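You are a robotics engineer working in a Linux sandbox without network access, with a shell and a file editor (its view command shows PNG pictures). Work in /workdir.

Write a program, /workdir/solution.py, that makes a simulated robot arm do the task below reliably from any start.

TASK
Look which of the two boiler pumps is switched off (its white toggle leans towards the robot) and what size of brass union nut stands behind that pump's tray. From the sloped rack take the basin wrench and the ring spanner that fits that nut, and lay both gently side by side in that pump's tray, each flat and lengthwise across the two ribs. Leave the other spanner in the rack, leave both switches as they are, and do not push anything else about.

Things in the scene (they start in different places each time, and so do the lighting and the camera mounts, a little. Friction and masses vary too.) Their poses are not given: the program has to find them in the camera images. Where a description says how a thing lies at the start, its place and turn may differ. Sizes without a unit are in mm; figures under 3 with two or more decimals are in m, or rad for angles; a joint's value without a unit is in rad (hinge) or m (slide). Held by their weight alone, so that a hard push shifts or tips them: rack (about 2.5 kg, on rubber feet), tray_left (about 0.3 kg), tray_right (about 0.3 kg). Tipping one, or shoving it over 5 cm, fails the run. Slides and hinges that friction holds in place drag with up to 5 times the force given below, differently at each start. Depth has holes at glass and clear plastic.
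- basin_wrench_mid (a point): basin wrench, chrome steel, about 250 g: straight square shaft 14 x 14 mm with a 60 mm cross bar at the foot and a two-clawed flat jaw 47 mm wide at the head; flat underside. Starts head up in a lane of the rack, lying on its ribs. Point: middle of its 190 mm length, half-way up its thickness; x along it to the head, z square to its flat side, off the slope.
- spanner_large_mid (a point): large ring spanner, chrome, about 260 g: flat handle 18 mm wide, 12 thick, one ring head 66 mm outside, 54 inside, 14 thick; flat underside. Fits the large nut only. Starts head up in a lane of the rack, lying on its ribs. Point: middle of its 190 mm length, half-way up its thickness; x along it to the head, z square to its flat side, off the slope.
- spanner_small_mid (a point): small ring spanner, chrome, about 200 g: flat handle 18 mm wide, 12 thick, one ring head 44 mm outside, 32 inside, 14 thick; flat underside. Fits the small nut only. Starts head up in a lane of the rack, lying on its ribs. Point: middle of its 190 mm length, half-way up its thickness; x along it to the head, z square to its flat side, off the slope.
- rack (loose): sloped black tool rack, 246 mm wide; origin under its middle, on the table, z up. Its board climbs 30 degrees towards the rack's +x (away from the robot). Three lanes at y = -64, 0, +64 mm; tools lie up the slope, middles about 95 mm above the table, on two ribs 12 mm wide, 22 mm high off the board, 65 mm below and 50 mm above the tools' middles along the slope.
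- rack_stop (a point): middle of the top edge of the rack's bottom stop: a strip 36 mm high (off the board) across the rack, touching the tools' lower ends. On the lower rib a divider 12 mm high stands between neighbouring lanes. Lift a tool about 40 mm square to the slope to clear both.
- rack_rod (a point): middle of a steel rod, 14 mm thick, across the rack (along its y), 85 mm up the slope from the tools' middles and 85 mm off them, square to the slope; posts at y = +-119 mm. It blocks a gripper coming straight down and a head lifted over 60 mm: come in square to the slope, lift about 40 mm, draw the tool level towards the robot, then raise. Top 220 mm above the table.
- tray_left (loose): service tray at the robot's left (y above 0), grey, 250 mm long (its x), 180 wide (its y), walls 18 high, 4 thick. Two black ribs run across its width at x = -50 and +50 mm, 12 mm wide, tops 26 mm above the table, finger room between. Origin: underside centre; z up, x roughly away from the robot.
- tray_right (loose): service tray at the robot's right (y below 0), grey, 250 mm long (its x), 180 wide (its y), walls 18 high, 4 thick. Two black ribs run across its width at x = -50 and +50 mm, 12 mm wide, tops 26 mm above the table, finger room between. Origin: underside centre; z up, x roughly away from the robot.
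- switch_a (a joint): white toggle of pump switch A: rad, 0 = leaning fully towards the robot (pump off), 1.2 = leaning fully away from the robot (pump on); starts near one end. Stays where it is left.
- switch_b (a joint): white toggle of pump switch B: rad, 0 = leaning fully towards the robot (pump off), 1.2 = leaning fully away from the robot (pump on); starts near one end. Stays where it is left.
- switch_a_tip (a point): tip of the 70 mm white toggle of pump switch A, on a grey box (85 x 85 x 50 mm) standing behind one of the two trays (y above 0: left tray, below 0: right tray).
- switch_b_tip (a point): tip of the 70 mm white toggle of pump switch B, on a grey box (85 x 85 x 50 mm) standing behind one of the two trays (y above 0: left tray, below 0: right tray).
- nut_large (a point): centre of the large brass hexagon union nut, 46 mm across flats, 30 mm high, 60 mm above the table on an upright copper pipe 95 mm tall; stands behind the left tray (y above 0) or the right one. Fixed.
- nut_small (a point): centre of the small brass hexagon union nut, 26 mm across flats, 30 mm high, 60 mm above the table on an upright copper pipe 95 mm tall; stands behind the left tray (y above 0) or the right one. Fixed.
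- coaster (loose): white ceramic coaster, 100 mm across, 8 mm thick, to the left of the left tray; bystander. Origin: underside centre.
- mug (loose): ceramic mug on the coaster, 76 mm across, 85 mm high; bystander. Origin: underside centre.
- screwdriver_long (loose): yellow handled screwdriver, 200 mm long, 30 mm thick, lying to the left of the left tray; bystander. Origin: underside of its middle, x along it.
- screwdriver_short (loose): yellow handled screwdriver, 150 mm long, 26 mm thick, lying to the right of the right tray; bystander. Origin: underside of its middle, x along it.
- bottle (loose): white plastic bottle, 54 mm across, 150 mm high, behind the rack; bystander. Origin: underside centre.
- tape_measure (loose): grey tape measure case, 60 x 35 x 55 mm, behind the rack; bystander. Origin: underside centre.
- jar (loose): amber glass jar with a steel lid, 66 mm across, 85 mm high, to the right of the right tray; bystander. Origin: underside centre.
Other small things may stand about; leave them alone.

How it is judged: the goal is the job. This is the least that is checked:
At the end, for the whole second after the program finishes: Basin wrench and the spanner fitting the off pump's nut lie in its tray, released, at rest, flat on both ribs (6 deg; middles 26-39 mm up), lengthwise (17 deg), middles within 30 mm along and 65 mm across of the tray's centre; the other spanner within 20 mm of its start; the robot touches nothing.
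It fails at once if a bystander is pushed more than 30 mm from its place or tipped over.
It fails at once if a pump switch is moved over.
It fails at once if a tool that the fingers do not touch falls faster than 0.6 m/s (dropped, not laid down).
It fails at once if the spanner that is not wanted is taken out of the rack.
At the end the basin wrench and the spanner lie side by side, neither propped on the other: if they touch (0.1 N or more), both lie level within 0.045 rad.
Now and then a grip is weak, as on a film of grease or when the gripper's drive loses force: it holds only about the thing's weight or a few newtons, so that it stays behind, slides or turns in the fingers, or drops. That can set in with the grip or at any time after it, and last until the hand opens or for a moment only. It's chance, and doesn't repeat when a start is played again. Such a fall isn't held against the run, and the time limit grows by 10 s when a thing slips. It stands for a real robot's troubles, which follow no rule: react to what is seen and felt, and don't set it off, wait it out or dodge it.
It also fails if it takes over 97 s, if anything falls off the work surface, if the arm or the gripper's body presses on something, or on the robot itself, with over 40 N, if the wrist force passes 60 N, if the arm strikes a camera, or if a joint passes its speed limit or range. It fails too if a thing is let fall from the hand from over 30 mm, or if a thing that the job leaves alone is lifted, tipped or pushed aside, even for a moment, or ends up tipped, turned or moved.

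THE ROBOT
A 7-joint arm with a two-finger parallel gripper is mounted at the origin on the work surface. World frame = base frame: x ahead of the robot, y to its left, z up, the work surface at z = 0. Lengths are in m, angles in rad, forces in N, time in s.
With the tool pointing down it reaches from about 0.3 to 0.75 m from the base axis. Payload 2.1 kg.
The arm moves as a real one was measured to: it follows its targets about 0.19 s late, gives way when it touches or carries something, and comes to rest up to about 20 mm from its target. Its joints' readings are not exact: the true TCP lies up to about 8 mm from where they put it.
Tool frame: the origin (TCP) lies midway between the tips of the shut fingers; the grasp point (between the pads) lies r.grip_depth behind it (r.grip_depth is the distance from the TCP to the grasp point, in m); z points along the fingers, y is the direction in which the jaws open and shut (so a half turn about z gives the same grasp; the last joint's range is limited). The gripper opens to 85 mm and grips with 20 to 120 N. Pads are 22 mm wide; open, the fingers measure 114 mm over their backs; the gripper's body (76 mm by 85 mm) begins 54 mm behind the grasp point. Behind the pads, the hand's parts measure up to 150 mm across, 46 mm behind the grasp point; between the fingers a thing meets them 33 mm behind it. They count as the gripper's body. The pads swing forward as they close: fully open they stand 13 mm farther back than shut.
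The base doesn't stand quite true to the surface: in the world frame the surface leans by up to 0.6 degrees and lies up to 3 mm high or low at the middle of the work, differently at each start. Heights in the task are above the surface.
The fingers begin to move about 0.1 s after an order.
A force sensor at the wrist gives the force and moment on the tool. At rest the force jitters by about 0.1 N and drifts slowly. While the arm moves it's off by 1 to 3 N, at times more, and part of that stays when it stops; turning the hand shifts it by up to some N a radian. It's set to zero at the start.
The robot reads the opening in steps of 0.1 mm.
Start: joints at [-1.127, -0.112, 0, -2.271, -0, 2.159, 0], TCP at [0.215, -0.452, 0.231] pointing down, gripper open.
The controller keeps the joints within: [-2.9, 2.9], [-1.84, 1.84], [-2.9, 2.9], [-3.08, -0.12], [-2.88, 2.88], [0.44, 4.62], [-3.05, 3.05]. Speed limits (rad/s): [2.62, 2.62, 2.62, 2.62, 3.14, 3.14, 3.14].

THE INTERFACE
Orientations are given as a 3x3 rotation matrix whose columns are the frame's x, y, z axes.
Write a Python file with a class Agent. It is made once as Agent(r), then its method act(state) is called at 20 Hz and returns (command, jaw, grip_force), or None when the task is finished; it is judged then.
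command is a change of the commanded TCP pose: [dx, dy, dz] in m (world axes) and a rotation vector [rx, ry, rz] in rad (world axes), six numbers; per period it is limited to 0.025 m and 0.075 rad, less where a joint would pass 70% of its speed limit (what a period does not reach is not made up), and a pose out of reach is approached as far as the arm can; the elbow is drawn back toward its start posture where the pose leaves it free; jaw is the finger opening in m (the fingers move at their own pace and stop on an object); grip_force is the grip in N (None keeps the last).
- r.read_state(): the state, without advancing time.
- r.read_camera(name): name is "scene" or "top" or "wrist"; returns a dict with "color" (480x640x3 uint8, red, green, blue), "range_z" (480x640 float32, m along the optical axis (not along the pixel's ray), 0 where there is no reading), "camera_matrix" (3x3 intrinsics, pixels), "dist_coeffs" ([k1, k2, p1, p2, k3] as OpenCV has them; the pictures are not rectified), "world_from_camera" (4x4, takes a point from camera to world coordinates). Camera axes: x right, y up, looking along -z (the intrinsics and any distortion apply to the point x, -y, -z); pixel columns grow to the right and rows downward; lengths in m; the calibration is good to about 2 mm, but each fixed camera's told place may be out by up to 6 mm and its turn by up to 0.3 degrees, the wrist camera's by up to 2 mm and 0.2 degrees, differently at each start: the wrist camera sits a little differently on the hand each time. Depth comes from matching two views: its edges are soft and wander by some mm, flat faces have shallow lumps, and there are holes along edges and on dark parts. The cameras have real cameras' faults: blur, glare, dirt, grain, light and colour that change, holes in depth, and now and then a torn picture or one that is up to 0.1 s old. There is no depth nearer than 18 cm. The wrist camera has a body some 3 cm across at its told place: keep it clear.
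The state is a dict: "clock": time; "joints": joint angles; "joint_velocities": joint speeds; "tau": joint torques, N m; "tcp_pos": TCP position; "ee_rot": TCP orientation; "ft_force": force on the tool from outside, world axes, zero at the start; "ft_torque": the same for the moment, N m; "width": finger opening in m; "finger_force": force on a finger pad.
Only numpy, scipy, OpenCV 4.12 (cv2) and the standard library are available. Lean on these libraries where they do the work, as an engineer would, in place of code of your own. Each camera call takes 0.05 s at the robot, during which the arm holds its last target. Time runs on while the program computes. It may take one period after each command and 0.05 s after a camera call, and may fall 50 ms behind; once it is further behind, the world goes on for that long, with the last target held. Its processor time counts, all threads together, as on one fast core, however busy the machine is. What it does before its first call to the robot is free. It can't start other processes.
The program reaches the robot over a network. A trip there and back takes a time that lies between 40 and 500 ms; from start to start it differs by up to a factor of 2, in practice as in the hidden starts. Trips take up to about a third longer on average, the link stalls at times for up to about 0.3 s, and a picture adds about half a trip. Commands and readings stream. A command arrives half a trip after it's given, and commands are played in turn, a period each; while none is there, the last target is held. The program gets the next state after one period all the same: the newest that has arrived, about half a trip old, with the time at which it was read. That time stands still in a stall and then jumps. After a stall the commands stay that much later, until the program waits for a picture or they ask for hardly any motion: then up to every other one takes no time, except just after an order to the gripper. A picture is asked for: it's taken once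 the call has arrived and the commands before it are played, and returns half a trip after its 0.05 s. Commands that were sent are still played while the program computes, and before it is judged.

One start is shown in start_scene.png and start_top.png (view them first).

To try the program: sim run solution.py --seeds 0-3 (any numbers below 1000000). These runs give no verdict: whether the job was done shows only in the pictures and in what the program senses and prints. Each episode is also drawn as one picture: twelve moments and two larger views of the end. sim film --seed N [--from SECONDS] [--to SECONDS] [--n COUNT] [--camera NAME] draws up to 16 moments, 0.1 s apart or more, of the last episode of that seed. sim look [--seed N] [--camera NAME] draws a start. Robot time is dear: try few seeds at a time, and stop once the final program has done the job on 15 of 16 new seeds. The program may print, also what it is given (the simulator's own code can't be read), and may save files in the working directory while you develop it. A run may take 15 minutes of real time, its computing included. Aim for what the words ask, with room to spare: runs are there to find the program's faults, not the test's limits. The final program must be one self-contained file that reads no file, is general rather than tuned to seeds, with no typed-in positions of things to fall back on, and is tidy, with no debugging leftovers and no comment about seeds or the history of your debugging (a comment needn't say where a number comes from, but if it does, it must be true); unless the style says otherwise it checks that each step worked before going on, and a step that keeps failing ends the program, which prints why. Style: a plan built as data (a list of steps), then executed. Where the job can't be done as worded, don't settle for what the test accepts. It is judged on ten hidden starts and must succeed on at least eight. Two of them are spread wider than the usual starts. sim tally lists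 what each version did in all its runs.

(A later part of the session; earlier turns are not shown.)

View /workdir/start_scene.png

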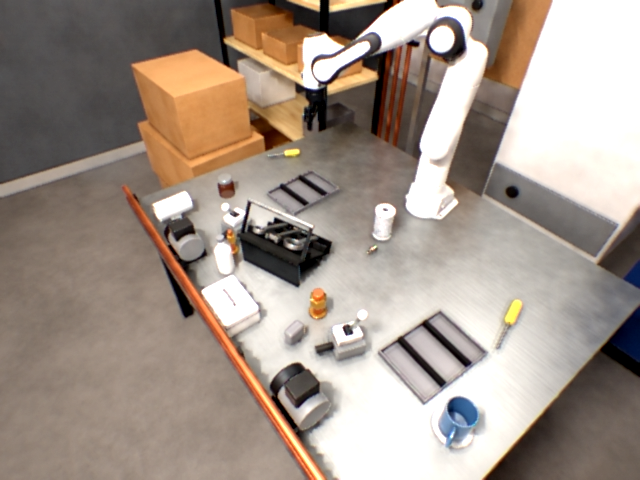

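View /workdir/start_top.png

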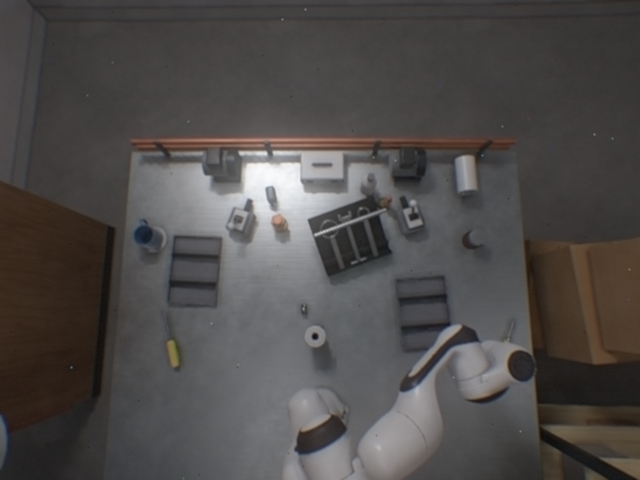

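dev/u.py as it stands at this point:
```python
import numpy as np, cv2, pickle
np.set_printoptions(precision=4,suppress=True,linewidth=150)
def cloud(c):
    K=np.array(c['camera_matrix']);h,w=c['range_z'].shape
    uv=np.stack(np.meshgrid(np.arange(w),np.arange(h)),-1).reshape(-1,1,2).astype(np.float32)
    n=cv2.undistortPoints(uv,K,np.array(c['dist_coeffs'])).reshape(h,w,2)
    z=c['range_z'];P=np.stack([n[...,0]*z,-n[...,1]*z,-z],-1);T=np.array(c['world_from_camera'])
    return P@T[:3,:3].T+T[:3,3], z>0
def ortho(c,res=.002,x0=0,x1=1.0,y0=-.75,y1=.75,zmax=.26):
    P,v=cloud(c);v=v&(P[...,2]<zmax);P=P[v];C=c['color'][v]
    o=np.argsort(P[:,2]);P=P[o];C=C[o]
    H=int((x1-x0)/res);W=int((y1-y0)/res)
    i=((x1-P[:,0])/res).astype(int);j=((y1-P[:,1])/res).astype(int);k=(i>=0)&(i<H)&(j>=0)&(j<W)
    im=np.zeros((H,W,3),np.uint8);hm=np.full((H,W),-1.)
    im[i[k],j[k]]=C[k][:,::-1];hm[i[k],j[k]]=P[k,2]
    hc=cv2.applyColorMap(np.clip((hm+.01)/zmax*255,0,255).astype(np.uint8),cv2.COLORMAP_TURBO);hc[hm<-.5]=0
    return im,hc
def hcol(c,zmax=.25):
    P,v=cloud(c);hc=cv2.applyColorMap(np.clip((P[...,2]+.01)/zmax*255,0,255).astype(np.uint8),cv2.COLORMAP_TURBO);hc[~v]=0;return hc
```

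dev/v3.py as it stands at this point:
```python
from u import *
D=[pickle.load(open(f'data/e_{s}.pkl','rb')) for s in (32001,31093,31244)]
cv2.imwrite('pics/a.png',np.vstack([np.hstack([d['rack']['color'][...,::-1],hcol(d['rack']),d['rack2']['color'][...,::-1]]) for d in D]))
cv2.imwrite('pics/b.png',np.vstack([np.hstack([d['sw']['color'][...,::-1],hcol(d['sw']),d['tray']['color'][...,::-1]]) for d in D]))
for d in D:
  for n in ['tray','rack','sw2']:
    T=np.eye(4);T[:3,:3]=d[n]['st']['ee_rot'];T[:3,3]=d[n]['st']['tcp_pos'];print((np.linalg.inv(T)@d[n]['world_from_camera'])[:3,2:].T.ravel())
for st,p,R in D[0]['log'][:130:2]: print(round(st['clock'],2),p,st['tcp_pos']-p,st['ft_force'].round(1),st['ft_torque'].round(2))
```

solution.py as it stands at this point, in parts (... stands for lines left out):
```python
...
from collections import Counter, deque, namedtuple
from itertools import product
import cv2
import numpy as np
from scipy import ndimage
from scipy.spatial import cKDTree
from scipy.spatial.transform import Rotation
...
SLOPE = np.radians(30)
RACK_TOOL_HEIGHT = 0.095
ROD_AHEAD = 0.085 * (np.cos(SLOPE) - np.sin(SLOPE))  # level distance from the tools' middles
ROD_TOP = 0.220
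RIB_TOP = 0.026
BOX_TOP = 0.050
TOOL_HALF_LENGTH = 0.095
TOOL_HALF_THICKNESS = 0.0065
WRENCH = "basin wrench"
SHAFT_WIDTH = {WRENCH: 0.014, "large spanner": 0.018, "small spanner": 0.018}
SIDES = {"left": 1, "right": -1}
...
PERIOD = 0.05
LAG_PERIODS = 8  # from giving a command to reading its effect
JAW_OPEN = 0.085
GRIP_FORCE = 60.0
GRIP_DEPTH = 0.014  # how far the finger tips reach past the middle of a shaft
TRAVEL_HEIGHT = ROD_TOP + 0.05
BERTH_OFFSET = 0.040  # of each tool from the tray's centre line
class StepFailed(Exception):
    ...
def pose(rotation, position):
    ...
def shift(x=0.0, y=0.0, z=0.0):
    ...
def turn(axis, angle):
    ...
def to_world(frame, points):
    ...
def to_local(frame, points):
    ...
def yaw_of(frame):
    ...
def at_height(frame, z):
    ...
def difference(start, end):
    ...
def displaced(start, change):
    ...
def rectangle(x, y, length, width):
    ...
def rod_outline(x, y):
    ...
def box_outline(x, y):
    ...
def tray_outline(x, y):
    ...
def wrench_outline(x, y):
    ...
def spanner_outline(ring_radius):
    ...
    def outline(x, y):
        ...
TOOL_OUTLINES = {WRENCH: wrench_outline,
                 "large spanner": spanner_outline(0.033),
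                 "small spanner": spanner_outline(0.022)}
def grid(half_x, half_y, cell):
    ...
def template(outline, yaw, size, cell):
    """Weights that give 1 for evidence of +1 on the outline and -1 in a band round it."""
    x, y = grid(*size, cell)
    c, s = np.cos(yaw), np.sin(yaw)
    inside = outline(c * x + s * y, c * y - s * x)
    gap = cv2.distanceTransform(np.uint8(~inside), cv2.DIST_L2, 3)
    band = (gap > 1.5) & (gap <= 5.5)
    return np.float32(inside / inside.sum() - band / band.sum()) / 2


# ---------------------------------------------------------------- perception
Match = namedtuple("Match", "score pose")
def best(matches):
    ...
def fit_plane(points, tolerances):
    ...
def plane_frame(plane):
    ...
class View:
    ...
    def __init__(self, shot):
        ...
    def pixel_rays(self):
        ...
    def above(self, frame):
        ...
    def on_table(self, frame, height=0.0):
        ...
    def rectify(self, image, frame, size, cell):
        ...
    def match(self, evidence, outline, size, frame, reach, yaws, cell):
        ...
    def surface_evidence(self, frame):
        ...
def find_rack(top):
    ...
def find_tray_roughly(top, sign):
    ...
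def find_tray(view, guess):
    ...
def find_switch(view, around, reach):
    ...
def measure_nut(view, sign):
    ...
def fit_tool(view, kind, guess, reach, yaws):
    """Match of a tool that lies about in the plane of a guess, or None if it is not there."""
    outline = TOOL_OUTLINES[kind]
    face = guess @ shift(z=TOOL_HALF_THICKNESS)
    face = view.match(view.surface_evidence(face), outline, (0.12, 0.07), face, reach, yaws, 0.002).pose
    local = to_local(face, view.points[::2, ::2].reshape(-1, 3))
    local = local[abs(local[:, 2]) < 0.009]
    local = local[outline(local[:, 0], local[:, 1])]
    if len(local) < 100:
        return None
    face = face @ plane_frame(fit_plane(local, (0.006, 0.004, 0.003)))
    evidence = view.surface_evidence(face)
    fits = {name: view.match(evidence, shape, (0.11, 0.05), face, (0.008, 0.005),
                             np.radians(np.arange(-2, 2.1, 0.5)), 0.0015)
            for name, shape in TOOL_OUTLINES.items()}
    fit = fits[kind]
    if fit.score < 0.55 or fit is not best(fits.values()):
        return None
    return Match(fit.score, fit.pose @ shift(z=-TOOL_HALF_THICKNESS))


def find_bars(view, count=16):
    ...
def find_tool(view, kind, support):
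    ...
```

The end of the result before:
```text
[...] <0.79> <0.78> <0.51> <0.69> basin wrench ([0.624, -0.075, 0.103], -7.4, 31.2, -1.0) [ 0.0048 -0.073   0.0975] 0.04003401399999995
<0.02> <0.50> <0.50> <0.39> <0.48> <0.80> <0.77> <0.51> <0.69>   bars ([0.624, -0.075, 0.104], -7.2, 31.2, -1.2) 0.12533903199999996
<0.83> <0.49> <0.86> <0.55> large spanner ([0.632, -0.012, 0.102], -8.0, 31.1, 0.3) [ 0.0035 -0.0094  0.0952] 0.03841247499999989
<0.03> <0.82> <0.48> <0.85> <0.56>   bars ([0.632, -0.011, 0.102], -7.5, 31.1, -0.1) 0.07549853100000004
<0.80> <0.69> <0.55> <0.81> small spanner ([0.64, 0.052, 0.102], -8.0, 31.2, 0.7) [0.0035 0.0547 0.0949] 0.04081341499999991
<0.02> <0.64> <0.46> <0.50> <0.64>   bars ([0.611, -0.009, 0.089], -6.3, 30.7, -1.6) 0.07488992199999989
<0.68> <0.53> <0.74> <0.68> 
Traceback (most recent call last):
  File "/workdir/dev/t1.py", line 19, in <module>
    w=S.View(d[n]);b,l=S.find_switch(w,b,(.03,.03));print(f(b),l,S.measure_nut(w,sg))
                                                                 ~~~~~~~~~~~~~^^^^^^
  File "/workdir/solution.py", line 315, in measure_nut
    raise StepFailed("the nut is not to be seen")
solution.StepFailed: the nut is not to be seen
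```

```bash
cd /workdir; python3 - <<'E'
s=open('solution.py').read()
s=s.replace('''    """Weights that give 1 for evidence of +1 on the outline and -1 in a band round it."""
    x, y = grid(*size, cell)
    c, s = np.cos(yaw), np.sin(yaw)
    inside = outline(c * x + s * y, c * y - s * x)
    gap = cv2.distanceTransform(np.uint8(~inside), cv2.DIST_L2, 3)
    band = (gap > 1.5) & (gap <= 5.5)
    return np.float32(inside / inside.sum() - band / band.sum()) / 2
''','''    """Weights that give 1 for evidence of +1 on the outline and -1 in a band round it.

    Tools are told apart by their heads, so a tool's head end weighs more.
    """
    x, y = np.tensordot(turn("z", -yaw)[:2, :2], grid(*size, cell), 1)
    gap = cv2.distanceTransform(np.uint8(~outline(x, y)), cv2.DIST_L2, 3)
    weight = np.where(x > 0.02, 3.0, 1.0) if outline in TOOL_OUTLINES.values() else 1.0
    inside, band = weight * (gap == 0), weight * ((gap > 1.5) & (gap <= 5.5))
    return np.float32(inside / inside.sum() - band / band.sum()) / 2
''')
s=s.replace("face, (0.008, 0.005),","face, (0.025, 0.005),")
s+='''

# ---------------------------------------------------------------- grasp and path planning

Grasp = namedtuple("Grasp", "hand opening")


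def rod_points(rack):
    return to_world(rack, [(ROD_AHEAD, y, ROD_TOP) for y in np.linspace(-0.126, 0.126, 64)])


def plan_grasp(tool, kind, obstacles):
    """The grasp on the shaft nearest to the tool's middle for which the hand has room."""
    if tool[:2, 0] @ tool[:2, 3] < 0:
        tool = tool @ turn("z", np.pi)  # keeps the camera on the robot's side
    upright = (shift(*tool[:3, 3]) @ turn("z", yaw_of(tool)) @ turn("y", -np.arcsin(tool[2, 0])))
    obstacles = obstacles[np.linalg.norm(obstacles - tool[:3, 3], axis=1) < 0.22]
    options = []
    for along, lean, opening in product((0, -0.012, 0.012, -0.025, -0.04), (0, 0.3, -0.3), (0.05, 0.034)):
        hand = upright @ shift(x=along) @ turn("y", -lean) @ turn("x", np.pi)
        x, y, z = to_local(hand, obstacles).T
        beside = (abs(x) < 0.016) & (abs(y) > SHAFT_WIDTH[kind] / 2 + 0.007) & (abs(y) < opening / 2 + 0.015)
        room = np.sort(z[beside])[4] if beside.sum() > 4 else TOOL_HALF_THICKNESS
        depth = min(GRIP_DEPTH, room - 0.003)
        at_body = rectangle(x, y, 0.10, 0.16) & (z < depth - 0.055)
        at_camera = rectangle(x + 0.08, y, 0.07, 0.12) & (z < depth - 0.11)
        if depth > 0 and (at_body | at_camera).sum() < 5:
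            cost = abs(along) + 0.05 * abs(lean) - 2 * depth - 0.3 * opening
            options.append((cost, Grasp(hand @ shift(z=depth), opening)))
    if not options:
        raise StepFailed(f"the hand has no room to grasp the {kind}")
    return min(options, key=lambda option: option[0])[1]


def way_out(hand, tool, rack):
    """Hand poses that free a tool: in the rack, off the slope and level out from under the rod."""
    ends = to_local(rack, to_world(tool, [(-TOOL_HALF_LENGTH, 0, 0), (TOOL_HALF_LENGTH, 0, 0)]))
    x, y, _ = ends[ends[:, 0].argmax()]
    if not rectangle(x, y, 0.26, 0.30):
        return [shift(z=0.05) @ hand]
    lift = (rack @ turn("y", -SLOPE))[:3, :3] @ (0.002, 0, 0.042)
    draw = -rack[:3, 0] * max(x - ROD_AHEAD + 0.03, 0)
    lifted = shift(*lift) @ hand
    # Easing the tilt on the way keeps the elbow from folding up to its limit.
    ease = turn("y", -np.arcsin(hand[2, 0]) / 2)
    return [lifted, shift(*draw) @ lifted @ ease]


def carry_height(start, end, obstacles):
    """The lowest height at which hand and tool pass well above the things on their way."""
    height = max(start[2, 3], end[2, 3])
    for share in np.linspace(0, 1, 20):
        hand = displaced(start, share * difference(start, end))
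        x, y, z = to_local(shift(*hand[:2, 3]) @ turn("z", yaw_of(hand)), obstacles).T
        height = max(height,
                     z[rectangle(x, y, 0.225, 0.12)].max(initial=0) + 0.065,
                     z[rectangle(x + 0.03, y, 0.20, 0.21)].max(initial=0))
    return height


# ---------------------------------------------------------------- motion

class Arm:
    """Motions as generators that yield one pose change per period.

    `target` is where the hand should be. Friction and load keep the real hand off the
    commanded pose, so that offset is estimated all along and taken out of the commands.
    """

    def __init__(self, state):
        self.states = deque([state], maxlen=6)
        self.target = self.hand
        self.commanded = deque([self.target], maxlen=2 * LAG_PERIODS)
        self.targets = deque([self.target], maxlen=2 * LAG_PERIODS)
        self.offset = np.zeros(6)
        self.jaw = JAW_OPEN

    @property
    def hand(self):
        return pose(self.states[-1]["ee_rot"], self.states[-1]["tcp_pos"])

    @property
    def width(self):
        return self.states[-1]["width"]

    @property
    def at_rest(self):
        return np.ptp([state["tcp_pos"] for state in self.states], axis=0).max() < 0.0012

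    def force(self, samples=3):
        return np.mean([state["ft_force"] for state in self.states][-samples:], axis=0)

    def learn_offset(self):
        """Only in slow motion, and only across it, where the lag does not confuse the estimate."""
        travel = difference(self.targets[0], self.targets[-1])
        length, angle = np.linalg.norm(travel.reshape(2, 3), axis=1)
        if len(self.commanded) < LAG_PERIODS or length > 0.06 or angle > 0.05:
            return
        error = difference(self.commanded[-LAG_PERIODS], self.hand) - self.offset
        if length > 0.015:
            error[:3] -= travel[:3] * (travel[:3] @ error[:3]) / length ** 2
        limit = np.repeat([0.03, 0.1], 3)
        self.offset = np.clip(self.offset + 0.12 * error, -limit, limit)

    def command(self, target, learn=True):
        if learn:
            self.learn_offset()
        self.target = target
        self.targets.append(target)
        self.commanded.append(displaced(target, -self.offset))
        return difference(self.commanded[-2], self.commanded[-1])

    def path(self, waypoints, speed, blend):
        """Targets, one per period, along straight legs with ramps and corners of `blend` seconds."""
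        knots = np.array([difference(self.target, point) for point in (self.target, *waypoints)])
        legs = np.linalg.norm(np.diff(knots, axis=0).reshape(-1, 2, 3), axis=2)
        times = np.r_[0, np.cumsum((legs / (speed, 0.8)).max(axis=1) + 1e-6)]
        clock = np.arange(-blend, times[-1] + blend + PERIOD, PERIOD)
        window = np.hanning(round(blend / PERIOD) + 2)[1:-1]
        smooth = [np.convolve(np.interp(clock, times, axis), window / window.sum(), "valid")
                  for axis in knots.T]
        return [displaced(self.target, change) for change in np.transpose(smooth)[2:]]

    def move(self, *waypoints, speed=0.3, blend=0.7, force_limit=20.0):
        """Follow the waypoints; on a knock, go back a little and fail."""
        before = self.force()
        for target in self.path(waypoints, speed, blend):
            if np.linalg.norm(self.force() - before) > force_limit:
                yield from self.move(self.targets[0], blend=0.2, force_limit=np.inf)
                raise StepFailed("the hand met something on its way")
            yield self.command(target)

    def hold(self, seconds):
        for _ in range(round(seconds / PERIOD)):
            yield self.command(self.target, learn=False)

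    def settle(self, tolerance, timeout=2.0):
        """Wait until the hand rests within a tolerance of its target."""
        for period in range(round(timeout / PERIOD)):
            miss = np.linalg.norm(self.hand[:3, 3] - self.target[:3, 3])
            if period >= LAG_PERIODS / 2 and miss < tolerance and self.at_rest:
                return
            yield self.command(self.target, learn=miss > tolerance / 2)
        if miss > tolerance + 0.005:
            raise StepFailed(f"the hand stays {1000 * miss:.0f} mm from its target")

    def touch_down(self, reach, force):
        """Sink slowly until something bears the hand with a force; returns whether it did."""
        before = self.force(6)[2]
        for target in self.path([shift(z=-reach) @ self.target], 0.016, 0.2):
            if self.force()[2] - before > force:
                return True
            yield self.command(target, learn=False)
        return False

    def set_jaw(self, opening):
        """Order the fingers to an opening and wait until they stand."""
        self.jaw = opening
        yield from self.hold(0.5)
        for _ in range(30):
            fresh = self.states[-1]["clock"] - self.states[-4]["clock"] > 0.1
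            if fresh and abs(self.width - self.states[-4]["width"]) < 0.0003:
                return
            yield from self.hold(PERIOD)


# ---------------------------------------------------------------- the steps

class Job:
    """What is known of the scene, and the steps that act on it."""

    def __init__(self, robot, arm):
        self.robot, self.arm = robot, arm
        self.camera_on_hand = None
        self.clutter = None  # points of everything that stands on the table
        self.rack = None
        self.trays, self.switches = {}, {}  # by side
        self.side = None  # of the pump that is off
        self.kinds = {"wrench": WRENCH}
        self.last_seen = {}  # where each tool should be looked for
        self.grasp = None
        self.tool_in_hand = None
        self.looks = Counter()

    # Looking.

    def look_at(self, subject, spot, tilt=0.0, distance=0.42):
        """Wrist view of a frame's origin; repeated looks at a subject vary to shift the glare."""
        aside = (0.0, 0.025, -0.025)[self.looks[subject] % 3]
        self.looks[subject] += 1
        hand = shift(*spot[:3, 3]) @ turn("z", yaw_of(spot)) @ turn("y", -tilt) @ turn("x", np.pi)
        sight = distance * np.array([0.15, 0, 0.99])  # middle of the view that the fingers leave free
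        hand = hand @ shift(*(-self.camera_on_hand[:3, 3] - sight)) @ shift(y=aside)
        self.arm.jaw = JAW_OPEN
        route = [at_height(end, max(end[2, 3], TRAVEL_HEIGHT)) for end in (self.arm.target, hand)]
        yield from self.arm.move(*route, hand)
        yield from self.arm.settle(0.03)
        return View(self.robot.read_camera("wrist"))

    def look_at_rack(self):
        view = yield from self.look_at("rack", self.rack @ shift(z=RACK_TOOL_HEIGHT), 0.44, 0.35)
        return view, view.on_table(self.rack, RACK_TOOL_HEIGHT) @ turn("y", -SLOPE)

    def look_at_tray(self):
        view = yield from self.look_at("tray", self.trays[self.side] @ shift(z=RIB_TOP))
        self.trays[self.side] = find_tray(view, self.trays[self.side])
        return view, self.trays[self.side] @ shift(z=RIB_TOP + TOOL_HALF_THICKNESS)

    def look_at_table(self, position):
        spot = shift(*position[:2], 0.02) @ turn("z", np.arctan2(position[1], position[0]))
        view = yield from self.look_at("table", spot, distance=0.45)
        return view, view.on_table(spot, TOOL_HALF_THICKNESS)

    # Finding out what to do.

    def survey(self):
        yield from self.arm.hold(0.1)
        wrist = self.robot.read_camera("wrist")
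        self.camera_on_hand = np.linalg.inv(self.arm.hand) @ wrist["world_from_camera"]
        top = View(self.robot.read_camera("top"))
        self.rack = find_rack(top)
        for side, sign in SIDES.items():
            self.trays[side] = tray = find_tray_roughly(top, sign)
            behind = shift(tray[0, 3] + 0.28, tray[1, 3])
            self.switches[side] = find_switch(top, behind, (0.16, min(0.3, abs(tray[1, 3]))))
        robot = cv2.dilate(np.uint8(top.height > TRAVEL_HEIGHT), np.ones((13, 13))) > 0
        standing = ndimage.binary_opening(top.height > 0.03, np.ones((2, 2)))
        points = top.points[standing & ~robot]
        self.clutter = points[np.linalg.norm(points - self.arm.hand[:3, 3], axis=1) > 0.1]

    def read_pump(self):
        """Confirm from close by which toggle is off, the likelier first, and size its nut."""
        for side in sorted(SIDES, key=lambda side: self.switches[side][1] or 0.0):
            box = self.switches[side][0]
            spot = shift(box[0, 3], 0.85 * box[1, 3], 0.08) @ turn("z", np.arctan2(box[1, 3], box[0, 3]))
            view = yield from self.look_at(side, spot, 0.25, 0.36)
            self.switches[side] = _, lean = find_switch(view, box, (0.03, 0.03))
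            if lean is None:
                raise StepFailed(f"the {side} toggle is not to be seen")
            if lean < 0:
                width = measure_nut(view, SIDES[side])
                if not (0.022 < width < 0.036 or 0.042 < width < 0.060):
                    raise StepFailed(f"a width of {1000 * width:.0f} mm fits neither nut")
                self.side = side
                self.kinds["spanner"] = "large spanner" if width > 0.039 else "small spanner"
                print(f"The {side} pump is off; its nut takes the {self.kinds['spanner']}.")
                return
        raise StepFailed("both pumps are on")

    def measure_tray(self):
        yield from self.look_at_tray()

    # Moving a tool.

    def locate(self, tool):
        """Find the tool where it was last seen or lost, else wherever it may have gone."""
        kind, tray = self.kinds[tool], self.trays[self.side]
        last = self.last_seen.get(tool, self.rack)[:3, 3]
        between = (self.rack @ shift(x=-0.15) + tray)[:3, 3] / 2
        places = [(np.linalg.norm((self.rack[:3, 3] - last)[:2]), self.look_at_rack()),
                  (np.linalg.norm((tray[:3, 3] - last)[:2]), self.look_at_tray()),
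                  (0.08, self.look_at_table(last)),
                  (0.3, self.look_at_table(between))]
        for _, look in sorted(places, key=lambda place: place[0]):
            view, support = yield from look
            found = find_tool(view, kind, support)
            if found is not None:
                self.last_seen[tool] = found
                seen = view.points[::2, ::2][view.valid[::2, ::2]]
                self.grasp = plan_grasp(found, kind, np.vstack([seen, rod_points(self.rack)]))
                return
            if tool not in self.last_seen:
                break
        raise StepFailed(f"the {kind} is not to be seen")

    def grip(self, tool):
        arm, kind = self.arm, self.kinds[tool]
        hand, arm.jaw = self.grasp
        yield from arm.move(hand @ shift(z=-0.16), hand @ shift(z=-0.05), speed=0.2)
        yield from arm.settle(0.004)
        yield from arm.move(hand, speed=0.055, blend=0.4, force_limit=10.0)
        yield from arm.settle(0.002, timeout=1.0)
        yield from arm.set_jaw(0.0)
        if abs(arm.width - SHAFT_WIDTH[kind]) > 0.003:
            raise StepFailed(f"the fingers stopped at {1000 * arm.width:.1f} mm, not on the {kind}")
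        self.tool_in_hand = np.linalg.inv(arm.hand) @ self.last_seen[tool]
        self.tool_in_hand[1, 3] = 0.0

    def holding(self, tool, motion):
        """Run a motion for as long as the tool is between the fingers."""
        for command in motion:
            yield command
            self.last_seen[tool] = self.arm.hand @ self.tool_in_hand
            if self.arm.width < 0.008:
                self.tool_in_hand = None
                raise StepFailed(f"the {self.kinds[tool]} slipped out of the fingers")

    def withdraw(self, tool):
        route = way_out(self.arm.target, self.last_seen[tool], self.rack)
        yield from self.holding(tool, self.arm.move(*route, speed=0.07, blend=0.4))

    def berth(self, tool):
        """The hand pose in which the held tool lies on its half of the tray."""
        across = BERTH_OFFSET * SIDES[self.side] * (1 if tool == "wrench" else -1)
        axis, middle = self.tool_in_hand[:3, 0], self.tool_in_hand[:3, 3]
        place = self.trays[self.side] @ shift(0, across, RIB_TOP + TOOL_HALF_THICKNESS)
        return place @ turn("x", np.pi) @ turn("y", np.arctan(axis[2] / axis[0])) @ shift(*-middle)

    def carry(self, tool):
        arm = self.arm
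        hover = shift(z=0.016) @ self.berth(tool)
        height = carry_height(arm.target, hover, self.clutter)
        route = at_height(arm.target, height), at_height(hover, height), hover
        yield from self.holding(tool, arm.move(*route, speed=0.22, blend=0.8))
        yield from self.holding(tool, arm.settle(0.004))

    def lay_down(self, tool):
        arm = self.arm
        borne = yield from arm.touch_down(0.035, 4.0)
        if not borne:
            raise StepFailed("the tray was not felt")
        self.tool_in_hand = None
        yield from self.free_hand()

    def free_hand(self):
        """Open the fingers a little and back out along them."""
        arm = self.arm
        if arm.jaw < JAW_OPEN:
            yield from arm.set_jaw(max(arm.jaw, 0.04))
            yield from arm.move(arm.target @ shift(z=-0.06), speed=0.12, blend=0.3, force_limit=35.0)
            arm.jaw = JAW_OPEN

    def inspect(self, tool):
        kind = self.kinds[tool]
        view, ribs = yield from self.look_at_tray()
        found = find_tool(view, kind, ribs)
        if found is None:
            raise StepFailed(f"the {kind} is not to be seen in the tray")
        self.last_seen[tool] = found
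        lying = np.linalg.inv(ribs) @ found
        print(lying[:3,3].round(4), lying[:3,0].round(3), lying[:3,2].round(3))


# ---------------------------------------------------------------- the plan

Step = namedtuple("Step", "action arguments back_to tries")


def build_plan():
    """Each step: a method of Job, its arguments, the step to resume at if it fails, its tries."""
    plan = [Step(Job.survey, (), Job.survey, 4),
            Step(Job.read_pump, (), Job.read_pump, 4),
            Step(Job.measure_tray, (), Job.measure_tray, 3)]
    for tool in ("wrench", "spanner"):
        plan += [Step(Job.locate, (tool,), Job.locate, 3),
                 Step(Job.grip, (tool,), Job.locate, 3),
                 Step(Job.withdraw, (tool,), Job.locate, 4),
                 Step(Job.carry, (tool,), Job.locate, 3),
                 Step(Job.lay_down, (tool,), Job.locate, 3),
                 Step(Job.inspect, (tool,), Job.locate, 3)]
    return plan


def execute(plan, job):
    index_of = {(step.action, step.arguments): index for index, step in enumerate(plan)}
    failures = Counter()
    index = 0
    while index < len(plan):
        step = plan[index]
        try:
            yield from step.action(job, *step.arguments)
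            index += 1
        except StepFailed as reason:
            failures[index] += 1
            name = " ".join((step.action.__name__, *step.arguments))
            print(f"Step '{name}' failed ({failures[index]} of {step.tries}): {reason}.")
            if job.tool_in_hand is not None or failures[index] >= step.tries:
                print("Giving up: the job is not done.")
                return
            yield from job.free_hand()
            index = index_of[step.back_to, step.arguments]
    print("Both tools lie in the tray.")


class Agent:
    def __init__(self, r):
        self.arm = Arm(r.read_state())
        self.commands = execute(build_plan(), Job(r, self.arm))

    def act(self, state):
        self.arm.states.append(state)
        command = next(self.commands, None)
        return None if command is None else (command, self.arm.jaw, GRIP_FORCE)
'''
open('solution.py','w').write(s)
E
cat > dev/tail.py <<'E'

# ---- dev harness
import pickle, traceback, functools
np.set_printoptions(precision=4,suppress=True,linewidth=160)
D={'shots':[],'log':[],'step':''}
class RP:
    def __init__(s,r): s.r=r
    def read_state(s): return s.r.read_state()
    def read_camera(s,n):
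        c=s.r.read_camera(n); D['shots'].append(dict(c,name=n,step=D['step'],st=s.r.read_state(),tih=J[0].tool_in_hand if J else None,kinds=dict(J[0].kinds),rack=J[0].rack,trays=dict(J[0].trays),side=J[0].side)); return c
J=[]
def wrap(f):
    @functools.wraps(f)
    def g(job,*a):
        J[:]=[job];D['step']=' '.join((f.__name__,)+a)
        if VERB: print('%.1f'%job.arm.states[-1]['clock'],D['step'])
        r=yield from f(job,*a)
        if 'after' in globals(): yield from after(job,f.__name__,*a)
        return r
    return g
VERB=True
for f in {s.action for s in build_plan()}: setattr(Job,f.__name__,wrap(f))
_A=Agent
class Agent(_A):
    def __init__(s,r): super().__init__(RP(r))
    def save(s):
        f='data/r_%d.pkl'%(abs(D['shots'][1]['world_from_camera'][0][3])*1e6); pickle.dump(D,open(f,'wb')); return f
    def act(s,st):
        try: o=super().act(st)
        except Exception: traceback.print_exc(); print(traceback.format_exc()); o=None
        D['log'].append((st,s.arm.target,s.arm.offset.copy(),D['step'],s.arm.jaw))
        if o is None or st['clock']>96.5+10*D.get('extra',0):
            q=np.array([l[0]['joints'] for l in D['log']]);print(s.save(),'j4min %.2f j6max %.2f |j7| %.2f'%(q[:,3].min(),q[:,5].max(),abs(q[:,6]).max())); return None
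        return o
E
cat > dev/x1.py <<'E'
def after(job,n,*a):
    if n in('grip','withdraw','carry'): job.robot.read_camera('wrist')
    yield from ()
E
cat solution.py dev/tail.py dev/x1.py > dbg.py; sim run dbg.py --seeds 0-2
```

```text
seed 0: ran (54.23 s, 0.52 s of it while the program computed)
  peaks (forces smoothed over 0.04 s; joint_speed as a share of its limit): {'wrist_N': 8.89, 'joint_speed': 0.66}
  printed:
    0.0 survey
    0.0 read_pump
    The right pump is off; its nut takes the large spanner.
    3.7 measure_tray
    6.2 locate wrench
    9.0 grip wrench
    14.8 withdraw wrench
    17.3 carry wrench
    22.2 lay_down wrench
    25.9 inspect wrench
    [-0.006  -0.0425  0.    ] [ 1.    -0.017  0.004] [-0.004  0.003  1.   ]
    28.4 locate spanner
    31.7 grip spanner
    38.7 withdraw spanner
    41.2 carry spanner
    46.2 lay_down spanner
    50.0 inspect spanner
    [-0.0045  0.0324 -0.0014] [1.    0.026 0.007] [-0.007  0.017  1.   ]
    Both tools lie in the tray.
    data/r_320013.pkl j4min -2.60 j6max 3.26 |j7| 1.00
seed 1: ran (56.69 s, 0.44 s of it while the program computed)
  peaks (forces smoothed over 0.04 s; joint_speed as a share of its limit): {'wrist_N': 9.69, 'joint_speed': 0.69}
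  printed:
    0.0 survey
    0.0 read_pump
    The right pump is off; its nut takes the small spanner.
    3.8 measure_tray
    6.2 locate wrench
    9.4 grip wrench
    15.5 withdraw wrench
    18.1 carry wrench
    24.0 lay_down wrench
    27.8 inspect wrench
    [-0.004  -0.044   0.0001] [0.999 0.035 0.007] [-0.006 -0.005  1.   ]
    30.0 locate spanner
    33.4 grip spanner
    40.7 withdraw spanner
    43.3 carry spanner
    48.8 lay_down spanner
    52.6 inspect spanner
    [-0.004   0.034  -0.0015] [1.    0.    0.007] [-0.007  0.005  1.   ]
    Both tools lie in the tray.
    data/r_315101.pkl j4min -2.77 j6max 3.34 |j7| 1.42
seed 2: ran (54.08 s, 0.42 s of it while the program computed)
  peaks (forces smoothed over 0.04 s; joint_speed as a share of its limit): {'wrist_N': 5.85, 'joint_speed': 0.37}
  printed:
    0.0 survey
    0.0 read_pump
    The left pump is off; its nut takes the large spanner.
    5.0 measure_tray
    7.4 locate wrench
    10.1 grip wrench
    16.3 withdraw wrench
    18.9 carry wrench
    23.9 lay_down wrench
    27.6 inspect wrench
    [ 0.      0.0345 -0.0001] [1.    0.017 0.005] [-0.005  0.003  1.   ]
    29.9 locate spanner
    32.7 grip spanner
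    39.2 withdraw spanner
    41.9 carry spanner
    46.4 lay_down spanner
    50.0 inspect spanner
    [ 0.0001 -0.0421 -0.0014] [ 1.    -0.026  0.009] [-0.009  0.017  1.   ]
    Both tools lie in the tray.
    data/r_310932.pkl j4min -2.59 j6max 3.13 |j7| 1.44
seed 0 drawn, picture: /workdir/pics/film_12_0.png
seed 1 drawn, picture: /workdir/pics/film_12_1.png
seed 2 drawn, picture: /workdir/pics/film_12_2.png
3 run
```

View /workdir/pics/film_12_1.png

```bash
cd /workdir; cat > dev/v5.py <<'E'
import sys; sys.path.insert(0,'.')
from u import *
D=pickle.load(open(f'data/r_{sys.argv[1]}.pkl','rb'))
sh=[c for c in D['shots'] if any(k in c['step'] for k in sys.argv[2].split(','))]
ims=[]
for c in sh:
    i=np.hstack([c['color'][...,::-1],hcol(c,.16)]);cv2.putText(i,'%s %.1f'%(c['step'],c['st']['clock']),(650,460),0,1,(255,255,255),2);ims.append(cv2.resize(i,None,fx=.7,fy=.7,interpolation=cv2.INTER_AREA))
if len(ims)%2: ims.append(ims[0]*0)
cv2.imwrite('pics/a.png',np.vstack([np.hstack(ims[i:i+2]) for i in range(0,len(ims),2)]))
E
cat > dev/lg.py <<'E'
import sys; sys.path.insert(0,'.')
from u import *
import solution as S
D=pickle.load(open(f'data/r_{sys.argv[1]}.pkl','rb'))
for st,T,o,step,jaw in D['log'][::int(sys.argv[4])]:
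    if float(sys.argv[2])<st['clock']<float(sys.argv[3]):
        print('%.2f'%st['clock'],step[:5],(st['tcp_pos']*1e3).round(),'err',(S.to_local(T,st['tcp_pos'])*1e3).round(1),'F',st['ft_force'].round(1),'w %.1f ff %.0f'%(st['width']*1e3,st['finger_force']))
E
python3 dev/v5.py 320013 grip,withdraw,carry,inspect; python3 dev/lg.py 315101 11 29 4
```

View /workdir/pics/a.png

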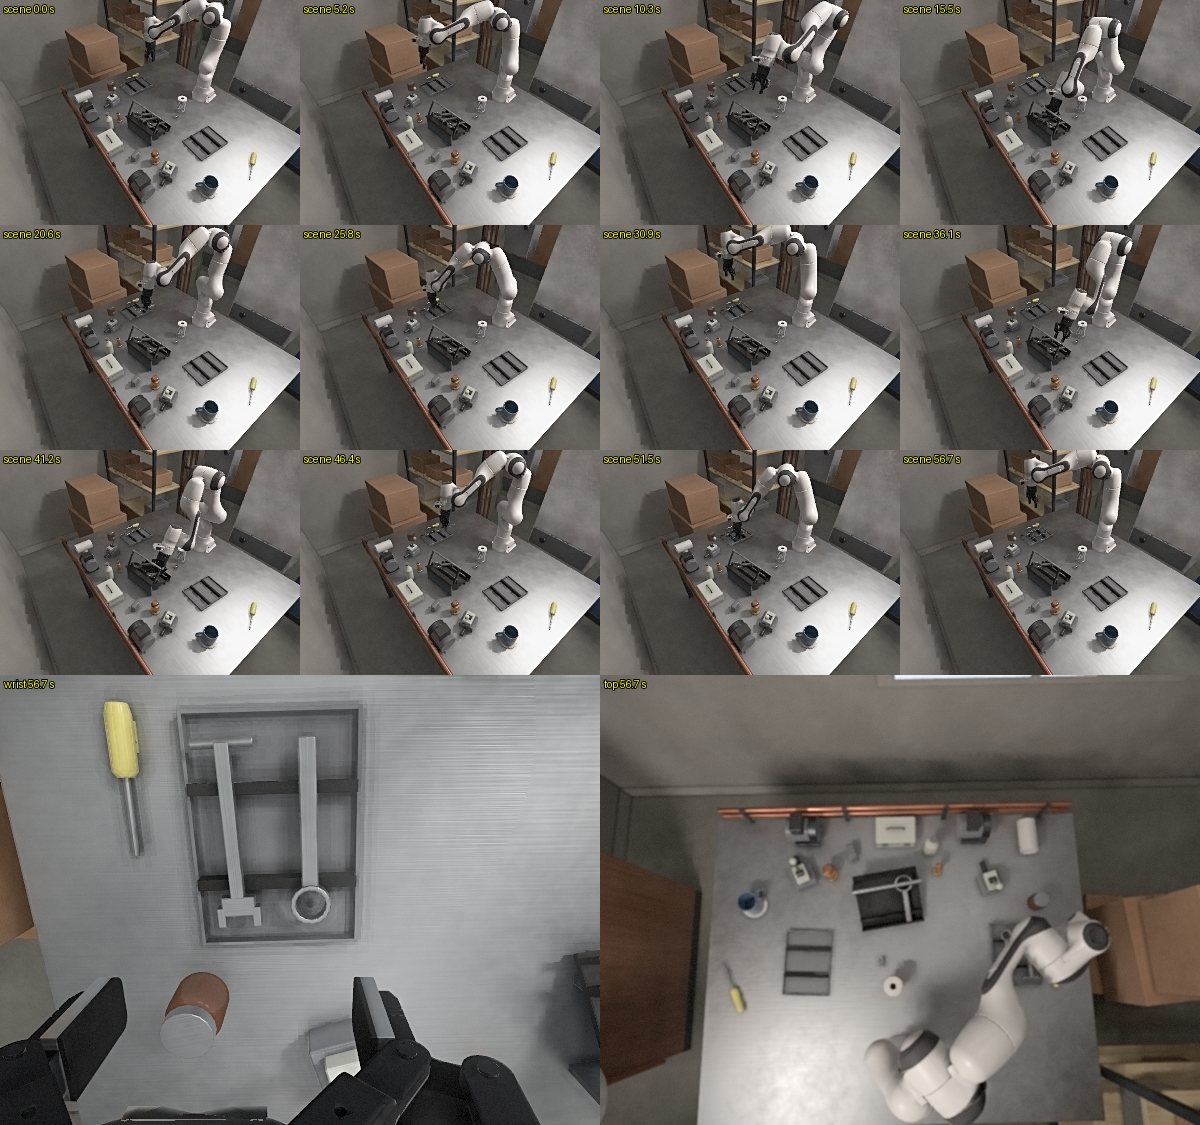

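```text
11.07 grip  [515.  15. 193.] err [ -5.   -2.2 -73. ] F [-1.9  5.2  2.4] w 50.0 ff 0
11.27 grip  [527.  18. 161.] err [-10.7  -3.3 -41.7] F [-0.6  4.9  1.5] w 50.0 ff 0
11.47 grip  [540.  20. 138.] err [-10.2  -2.7 -15.5] F [0.1 5.1 1. ] w 50.0 ff 0
11.66 grip  [548.  19. 130.] err [-7.8 -0.7 -4.2] F [-0.6  4.6  1.7] w 50.0 ff 0
11.86 grip  [551.  21. 130.] err [-5.  -2.2 -2.9] F [-1.   5.1  2. ] w 50.0 ff 0
12.06 grip  [554.  21. 132.] err [-1.9 -2.2 -3.5] F [-0.7  5.1  2.2] w 50.0 ff 0
12.26 grip  [555.  21. 133.] err [-0.4 -1.9 -3.8] F [-0.9  5.4  2.1] w 50.0 ff 0
12.46 grip  [555.  21. 133.] err [ 0.  -1.3 -4.5] F [-1.1  4.9  2.2] w 50.0 ff 0
12.66 grip  [556.  20. 132.] err [  0.   -0.9 -12. ] F [-1.2  5.2  2.3] w 50.0 ff 0
12.87 grip  [557.  20. 131.] err [  0.   -0.7 -21.4] F [-0.9  5.2  2.1] w 50.0 ff 0
13.06 grip  [559.  21. 126.] err [ -0.1  -0.7 -27.5] F [-1.2  5.2  2.3] w 50.0 ff 0
13.26 grip  [564.  21. 118.] err [ -0.7  -0.6 -28.5] F [-0.6  5.8  1.9] w 50.0 ff 0
13.47 grip  [569.  22. 107.] err [ -0.9  -0.4 -23.5] F [-0.8  5.   2.4] w 50.0 ff 0
13.66 grip  [575.  23.  98.] err [ -0.5  -0.  -13.4] F [-0.5  5.2  2. ] w 50.0 ff 0
13.86 grip  [581.  23.  90.] err [ 0.3  0.7 -3.9] F [-0.6  5.6  1.1] w 50.0 ff 0
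14.06 grip  [584.  22.  87.] err [1.3 1.7 0.3] F [-0.6  5.3  1.6] w 50.0 ff 0
14.27 grip  [584.  23.  88.] err [2.  1.2 0.5] F [-0.8  5.2  2. ] w 50.0 ff 0
14.46 grip  [585.  24.  88.] err [2.5 0.5 0.1] F [-1.1  5.4  1.6] w 50.0 ff 0
14.66 grip  [585.  24.  88.] err [2.6 0.2 0.1] F [-1.   5.4  1.7] w 50.0 ff 0
14.87 grip  [584.  24.  88.] err [2.4 0.2 0.2] F [-1.1  5.3  1.8] w 50.0 ff 0
15.06 grip  [584.  24.  88.] err [2.1 0.2 0.3] F [-0.6  5.3  1.7] w 45.2 ff 0
15.27 grip  [584.  26.  88.] err [ 2.3 -1.9  0.4] F [-6.2  9.6  5.1] w 14.2 ff 3
15.47 withd [584.  26.  88.] err [ 2.2 -2.3  0.3] F [-3.8  6.1  3.4] w 12.8 ff 62
16.02 withd [584.  26.  88.] err [ 1.9 -2.3  5.9] F [-3.5  6.1  3.1] w 12.8 ff 62
16.22 withd [584.  26.  88.] err [ 1.  -2.2 19.5] F [-6.2  6.4  5.9] w 12.8 ff 62
16.41 withd [584.  26.  88.] err [ 0.4 -1.7 33.3] F [-3.5  7.7  2.2] w 12.8 ff 62
16.61 withd [584.  20.  90.] err [ 5.2  4.4 42.5] F [ 0.1  5.7 -1.5] w 12.8 ff 61
16.81 withd [580.  15.  97.] err [18.5  9.2 39.9] F [-0.8  5.8 -1.5] w 12.8 ff 61
17.01 withd [572.  14. 108.] err [30.2  9.4 32.4] F [-0.6  5.  -1. ] w 12.8 ff 61
17.21 withd [560.  14. 112.] err [34.7  7.2 28. ] F [-0.7  6.  -1.7] w 12.8 ff 61
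17.41 withd [544.  14. 112.] err [34.4  5.6 25.8] F [-0.6  5.1 -1.9] w 12.8 ff 61
17.61 withd [529.  12. 112.] err [33.7  4.6 24. ] F [-0.7  5.4 -1.6] w 12.8 ff 61
17.81 withd [514.  14. 113.] err [29.9  1.1 21.2] F [ 0.2  5.5 -1.6] w 12.8 ff 61
18.00 withd [500.  13. 113.] err [18.  -0.4 17.3] F [ 0.3  5.6 -1.6] w 12.8 ff 61
18.57 carry [484.  11. 116.] err [ 2.8 -0.7 12.8] F [ 0.3  5.4 -1.7] w 12.8 ff 61
18.77 carry [484.  11. 115.] err [-0.8 -1.3 26.5] F [ 0.8  5.6 -1.8] w 12.8 ff 61
18.97 carry [484.  11. 116.] err [ -3.8 -10.1  50.4] F [ 0.7  5.2 -2.3] w 12.8 ff 61
19.18 carry [482.  10. 124.] err [  3.1 -36.2  59.6] F [ 0.1  5.2 -2.7] w 12.8 ff 61
19.38 carry [480.   4. 145.] err [ 19.5 -69.4  43.4] F [ 0.8  5.6 -2.1] w 12.8 ff 61
19.57 carry [475. -18. 167.] err [ 30.5 -89.5  22.4] F [ 1.1  6.5 -1.4] w 12.8 ff 61
19.77 carry [464. -58. 175.] err [ 30.7 -93.2  14.2] F [ 1.7  4.2 -1.9] w 12.8 ff 61
19.97 carry [ 453. -100.  174.] err [ 28.  -94.7  13. ] F [ 1.1  5.5 -2.2] w 12.8 ff 61
20.17 carry [ 442. -142.  177.] err [ 25.7 -97.1   9.1] F [ 0.7  5.5 -1.8] w 12.8 ff 61
20.38 carry [ 431. -184.  179.] err [ 24.  -97.9   5.8] F [ 1.2  4.8 -1.9] w 12.8 ff 61
20.57 carry [ 422. -224.  180.] err [  23.6 -101.3    4.6] F [ 1.   4.6 -2.5] w 12.8 ff 61
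20.77 carry [ 413. -266.  180.] err [  22.5 -102.1    3.7] F [ 1.2  4.9 -2.6] w 12.8 ff 61
20.97 carry [ 403. -309.  180.] err [  20.8 -102.3    2.6] F [ 1.3  4.8 -2.6] w 12.8 ff 61
21.17 carry [ 393. -353.  181.] err [  18.5 -101.8    0.9] F [ 1.4  5.2 -3.3] w 12.8 ff 61
21.37 carry [ 383. -395.  181.] err [ 14.8 -93.8  -8.5] F [ 1.7  4.7 -2.7] w 12.8 ff 61
21.57 carry [ 373. -437.  181.] err [  7.8 -68.  -35. ] F [ 1.2  4.1 -2.6] w 12.8 ff 61
21.77 carry [ 364. -476.  175.] err [ -1.5 -32.2 -69.9] F [ 1.7  4.  -1.8] w 12.8 ff 61
21.97 carry [ 359. -495.  153.] err [ -7.6 -12.2 -86.2] F [ 1.1  4.1 -2.6] w 12.8 ff 61
22.16 carry [ 359. -499.  117.] err [ -6.8  -8.4 -71.2] F [ 2.2  5.1 -3. ] w 12.8 ff 61
22.37 carry [ 362. -500.   73.] err [ -4.1  -8.4 -32.5] F [ 1.5  4.9 -3.6] w 12.8 ff 61
22.57 carry [ 361. -500.   43.] err [-4.6 -9.3 -3.1] F [ 2.2  5.3 -4. ] w 12.8 ff 61
22.77 carry [ 361. -500.   34.] err [-4.4 -9.6  5.8] F [ 2.   4.9 -3.3] w 12.8 ff 61
22.97 carry [ 363. -501.   35.] err [-2.4 -8.6  5.1] F [ 1.9  5.3 -2.8] w 12.8 ff 61
23.17 carry [ 366. -502.   36.] err [ 0.1 -6.7  3.8] F [ 2.1  4.8 -2.9] w 12.8 ff 61
23.37 carry [ 367. -505.   38.] err [ 1.2 -4.5  2.5] F [ 1.8  4.6 -2.9] w 12.8 ff 61
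23.57 carry [ 367. -507.   39.] err [ 1.4 -2.4  1.5] F [ 1.9  5.1 -2.8] w 12.8 ff 61
23.77 carry [ 367. -508.   39.] err [ 1.1 -1.1  1. ] F [ 2.1  5.1 -3. ] w 12.8 ff 61
23.97 lay_d [ 366. -509.   39.] err [ 0.7 -0.3  0.7] F [ 2.2  5.5 -2.8] w 12.8 ff 61
24.52 lay_d [ 366. -509.   39.] err [ 0.4  0.4 -1.9] F [ 1.7  5.5 -3.2] w 12.8 ff 61
24.72 lay_d [ 366. -509.   39.] err [ 0.5  0.3 -5.1] F [ 1.8  5.5 -3.1] w 12.8 ff 61
24.92 lay_d [ 366. -509.   39.] err [ 0.5  0.2 -7.9] F [ 1.7  5.3 -2.9] w 12.8 ff 61
25.12 lay_d [ 366. -509.   37.] err [ 0.1  0.1 -9.2] F [ 2.   5.  -2.6] w 12.8 ff 61
25.32 lay_d [ 366. -509.   34.] err [-0.1 -0.  -9. ] F [ 2.1  5.2 -2.7] w 12.8 ff 61
25.52 lay_d [ 366. -509.   30.] err [-0.2 -0.2 -8.7] F [ 1.6  5.2 -3.2] w 12.8 ff 61
25.72 lay_d [ 366. -509.   27.] err [-0.3 -0.3 -8.8] F [ 2.   5.2 -3.2] w 12.8 ff 61
25.92 lay_d [ 365. -509.   24.] err [-0.4 -0.4 -8.9] F [ 1.7  5.4 -1.7] w 12.8 ff 61
26.12 lay_d [ 365. -509.   24.] err [ -0.3  -0.2 -11.8] F [1.1 6.2 0.8] w 12.8 ff 61
26.32 lay_d [ 365. -509.   24.] err [ -0.4  -0.2 -12.5] F [0.5 7.  3.9] w 12.8 ff 62
26.52 lay_d [ 365. -509.   23.] err [ -0.4  -0.2 -12.4] F [-0.   8.   6.4] w 12.8 ff 62
26.73 lay_d [ 366. -510.   20.] err [ 0.5  0.9 -9. ] F [1.7 5.  0.2] w 39.5 ff 0
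26.92 lay_d [ 366. -510.   18.] err [ 0.5  0.8 -6.6] F [1.8 5.1 0.4] w 40.0 ff 0
27.12 lay_d [ 367. -510.   18.] err [0.8 1.2 7.8] F [2.  5.1 0.4] w 40.0 ff 0
27.32 lay_d [ 367. -510.   18.] err [ 0.7  1.4 31.7] F [1.9 4.9 0.2] w 40.0 ff 0
27.52 lay_d [ 369. -513.   21.] err [ 2.7  4.3 48.2] F [ 1.7  4.8 -0.1] w 40.0 ff 0
27.72 lay_d [ 372. -517.   36.] err [ 5.9  8.6 34.8] F [ 1.6  5.4 -0.4] w 40.0 ff 0
27.93 inspe [ 373. -518.   61.] err [ 6.8  9.5 13.8] F [1.4 4.9 1.2] w 40.0 ff 0
28.12 inspe [ 372. -516.   71.] err [ 6.4  7.8 30.4] F [2.1 4.9 0.7] w 45.9 ff 0
28.31 inspe [ 371. -514.   70.] err [ 5.5  4.8 83.3] F [ 1.9  5.  -0.3] w 72.4 ff 0
28.52 inspe [ 369. -511.   84.] err [  3.5   0.8 129.4] F [ 2.5  4.8 -0.5] w 85.0 ff 0
28.72 inspe [ 369. -510.  130.] err [ -1.9  -2.5 137.5] F [ 1.7  4.8 -0. ] w 85.0 ff 0
28.92 inspe [ 369. -509.  196.] err [ -8.9  -5.8 103. ] F [1.2 4.4 0.7] w 85.0 ff 0
```

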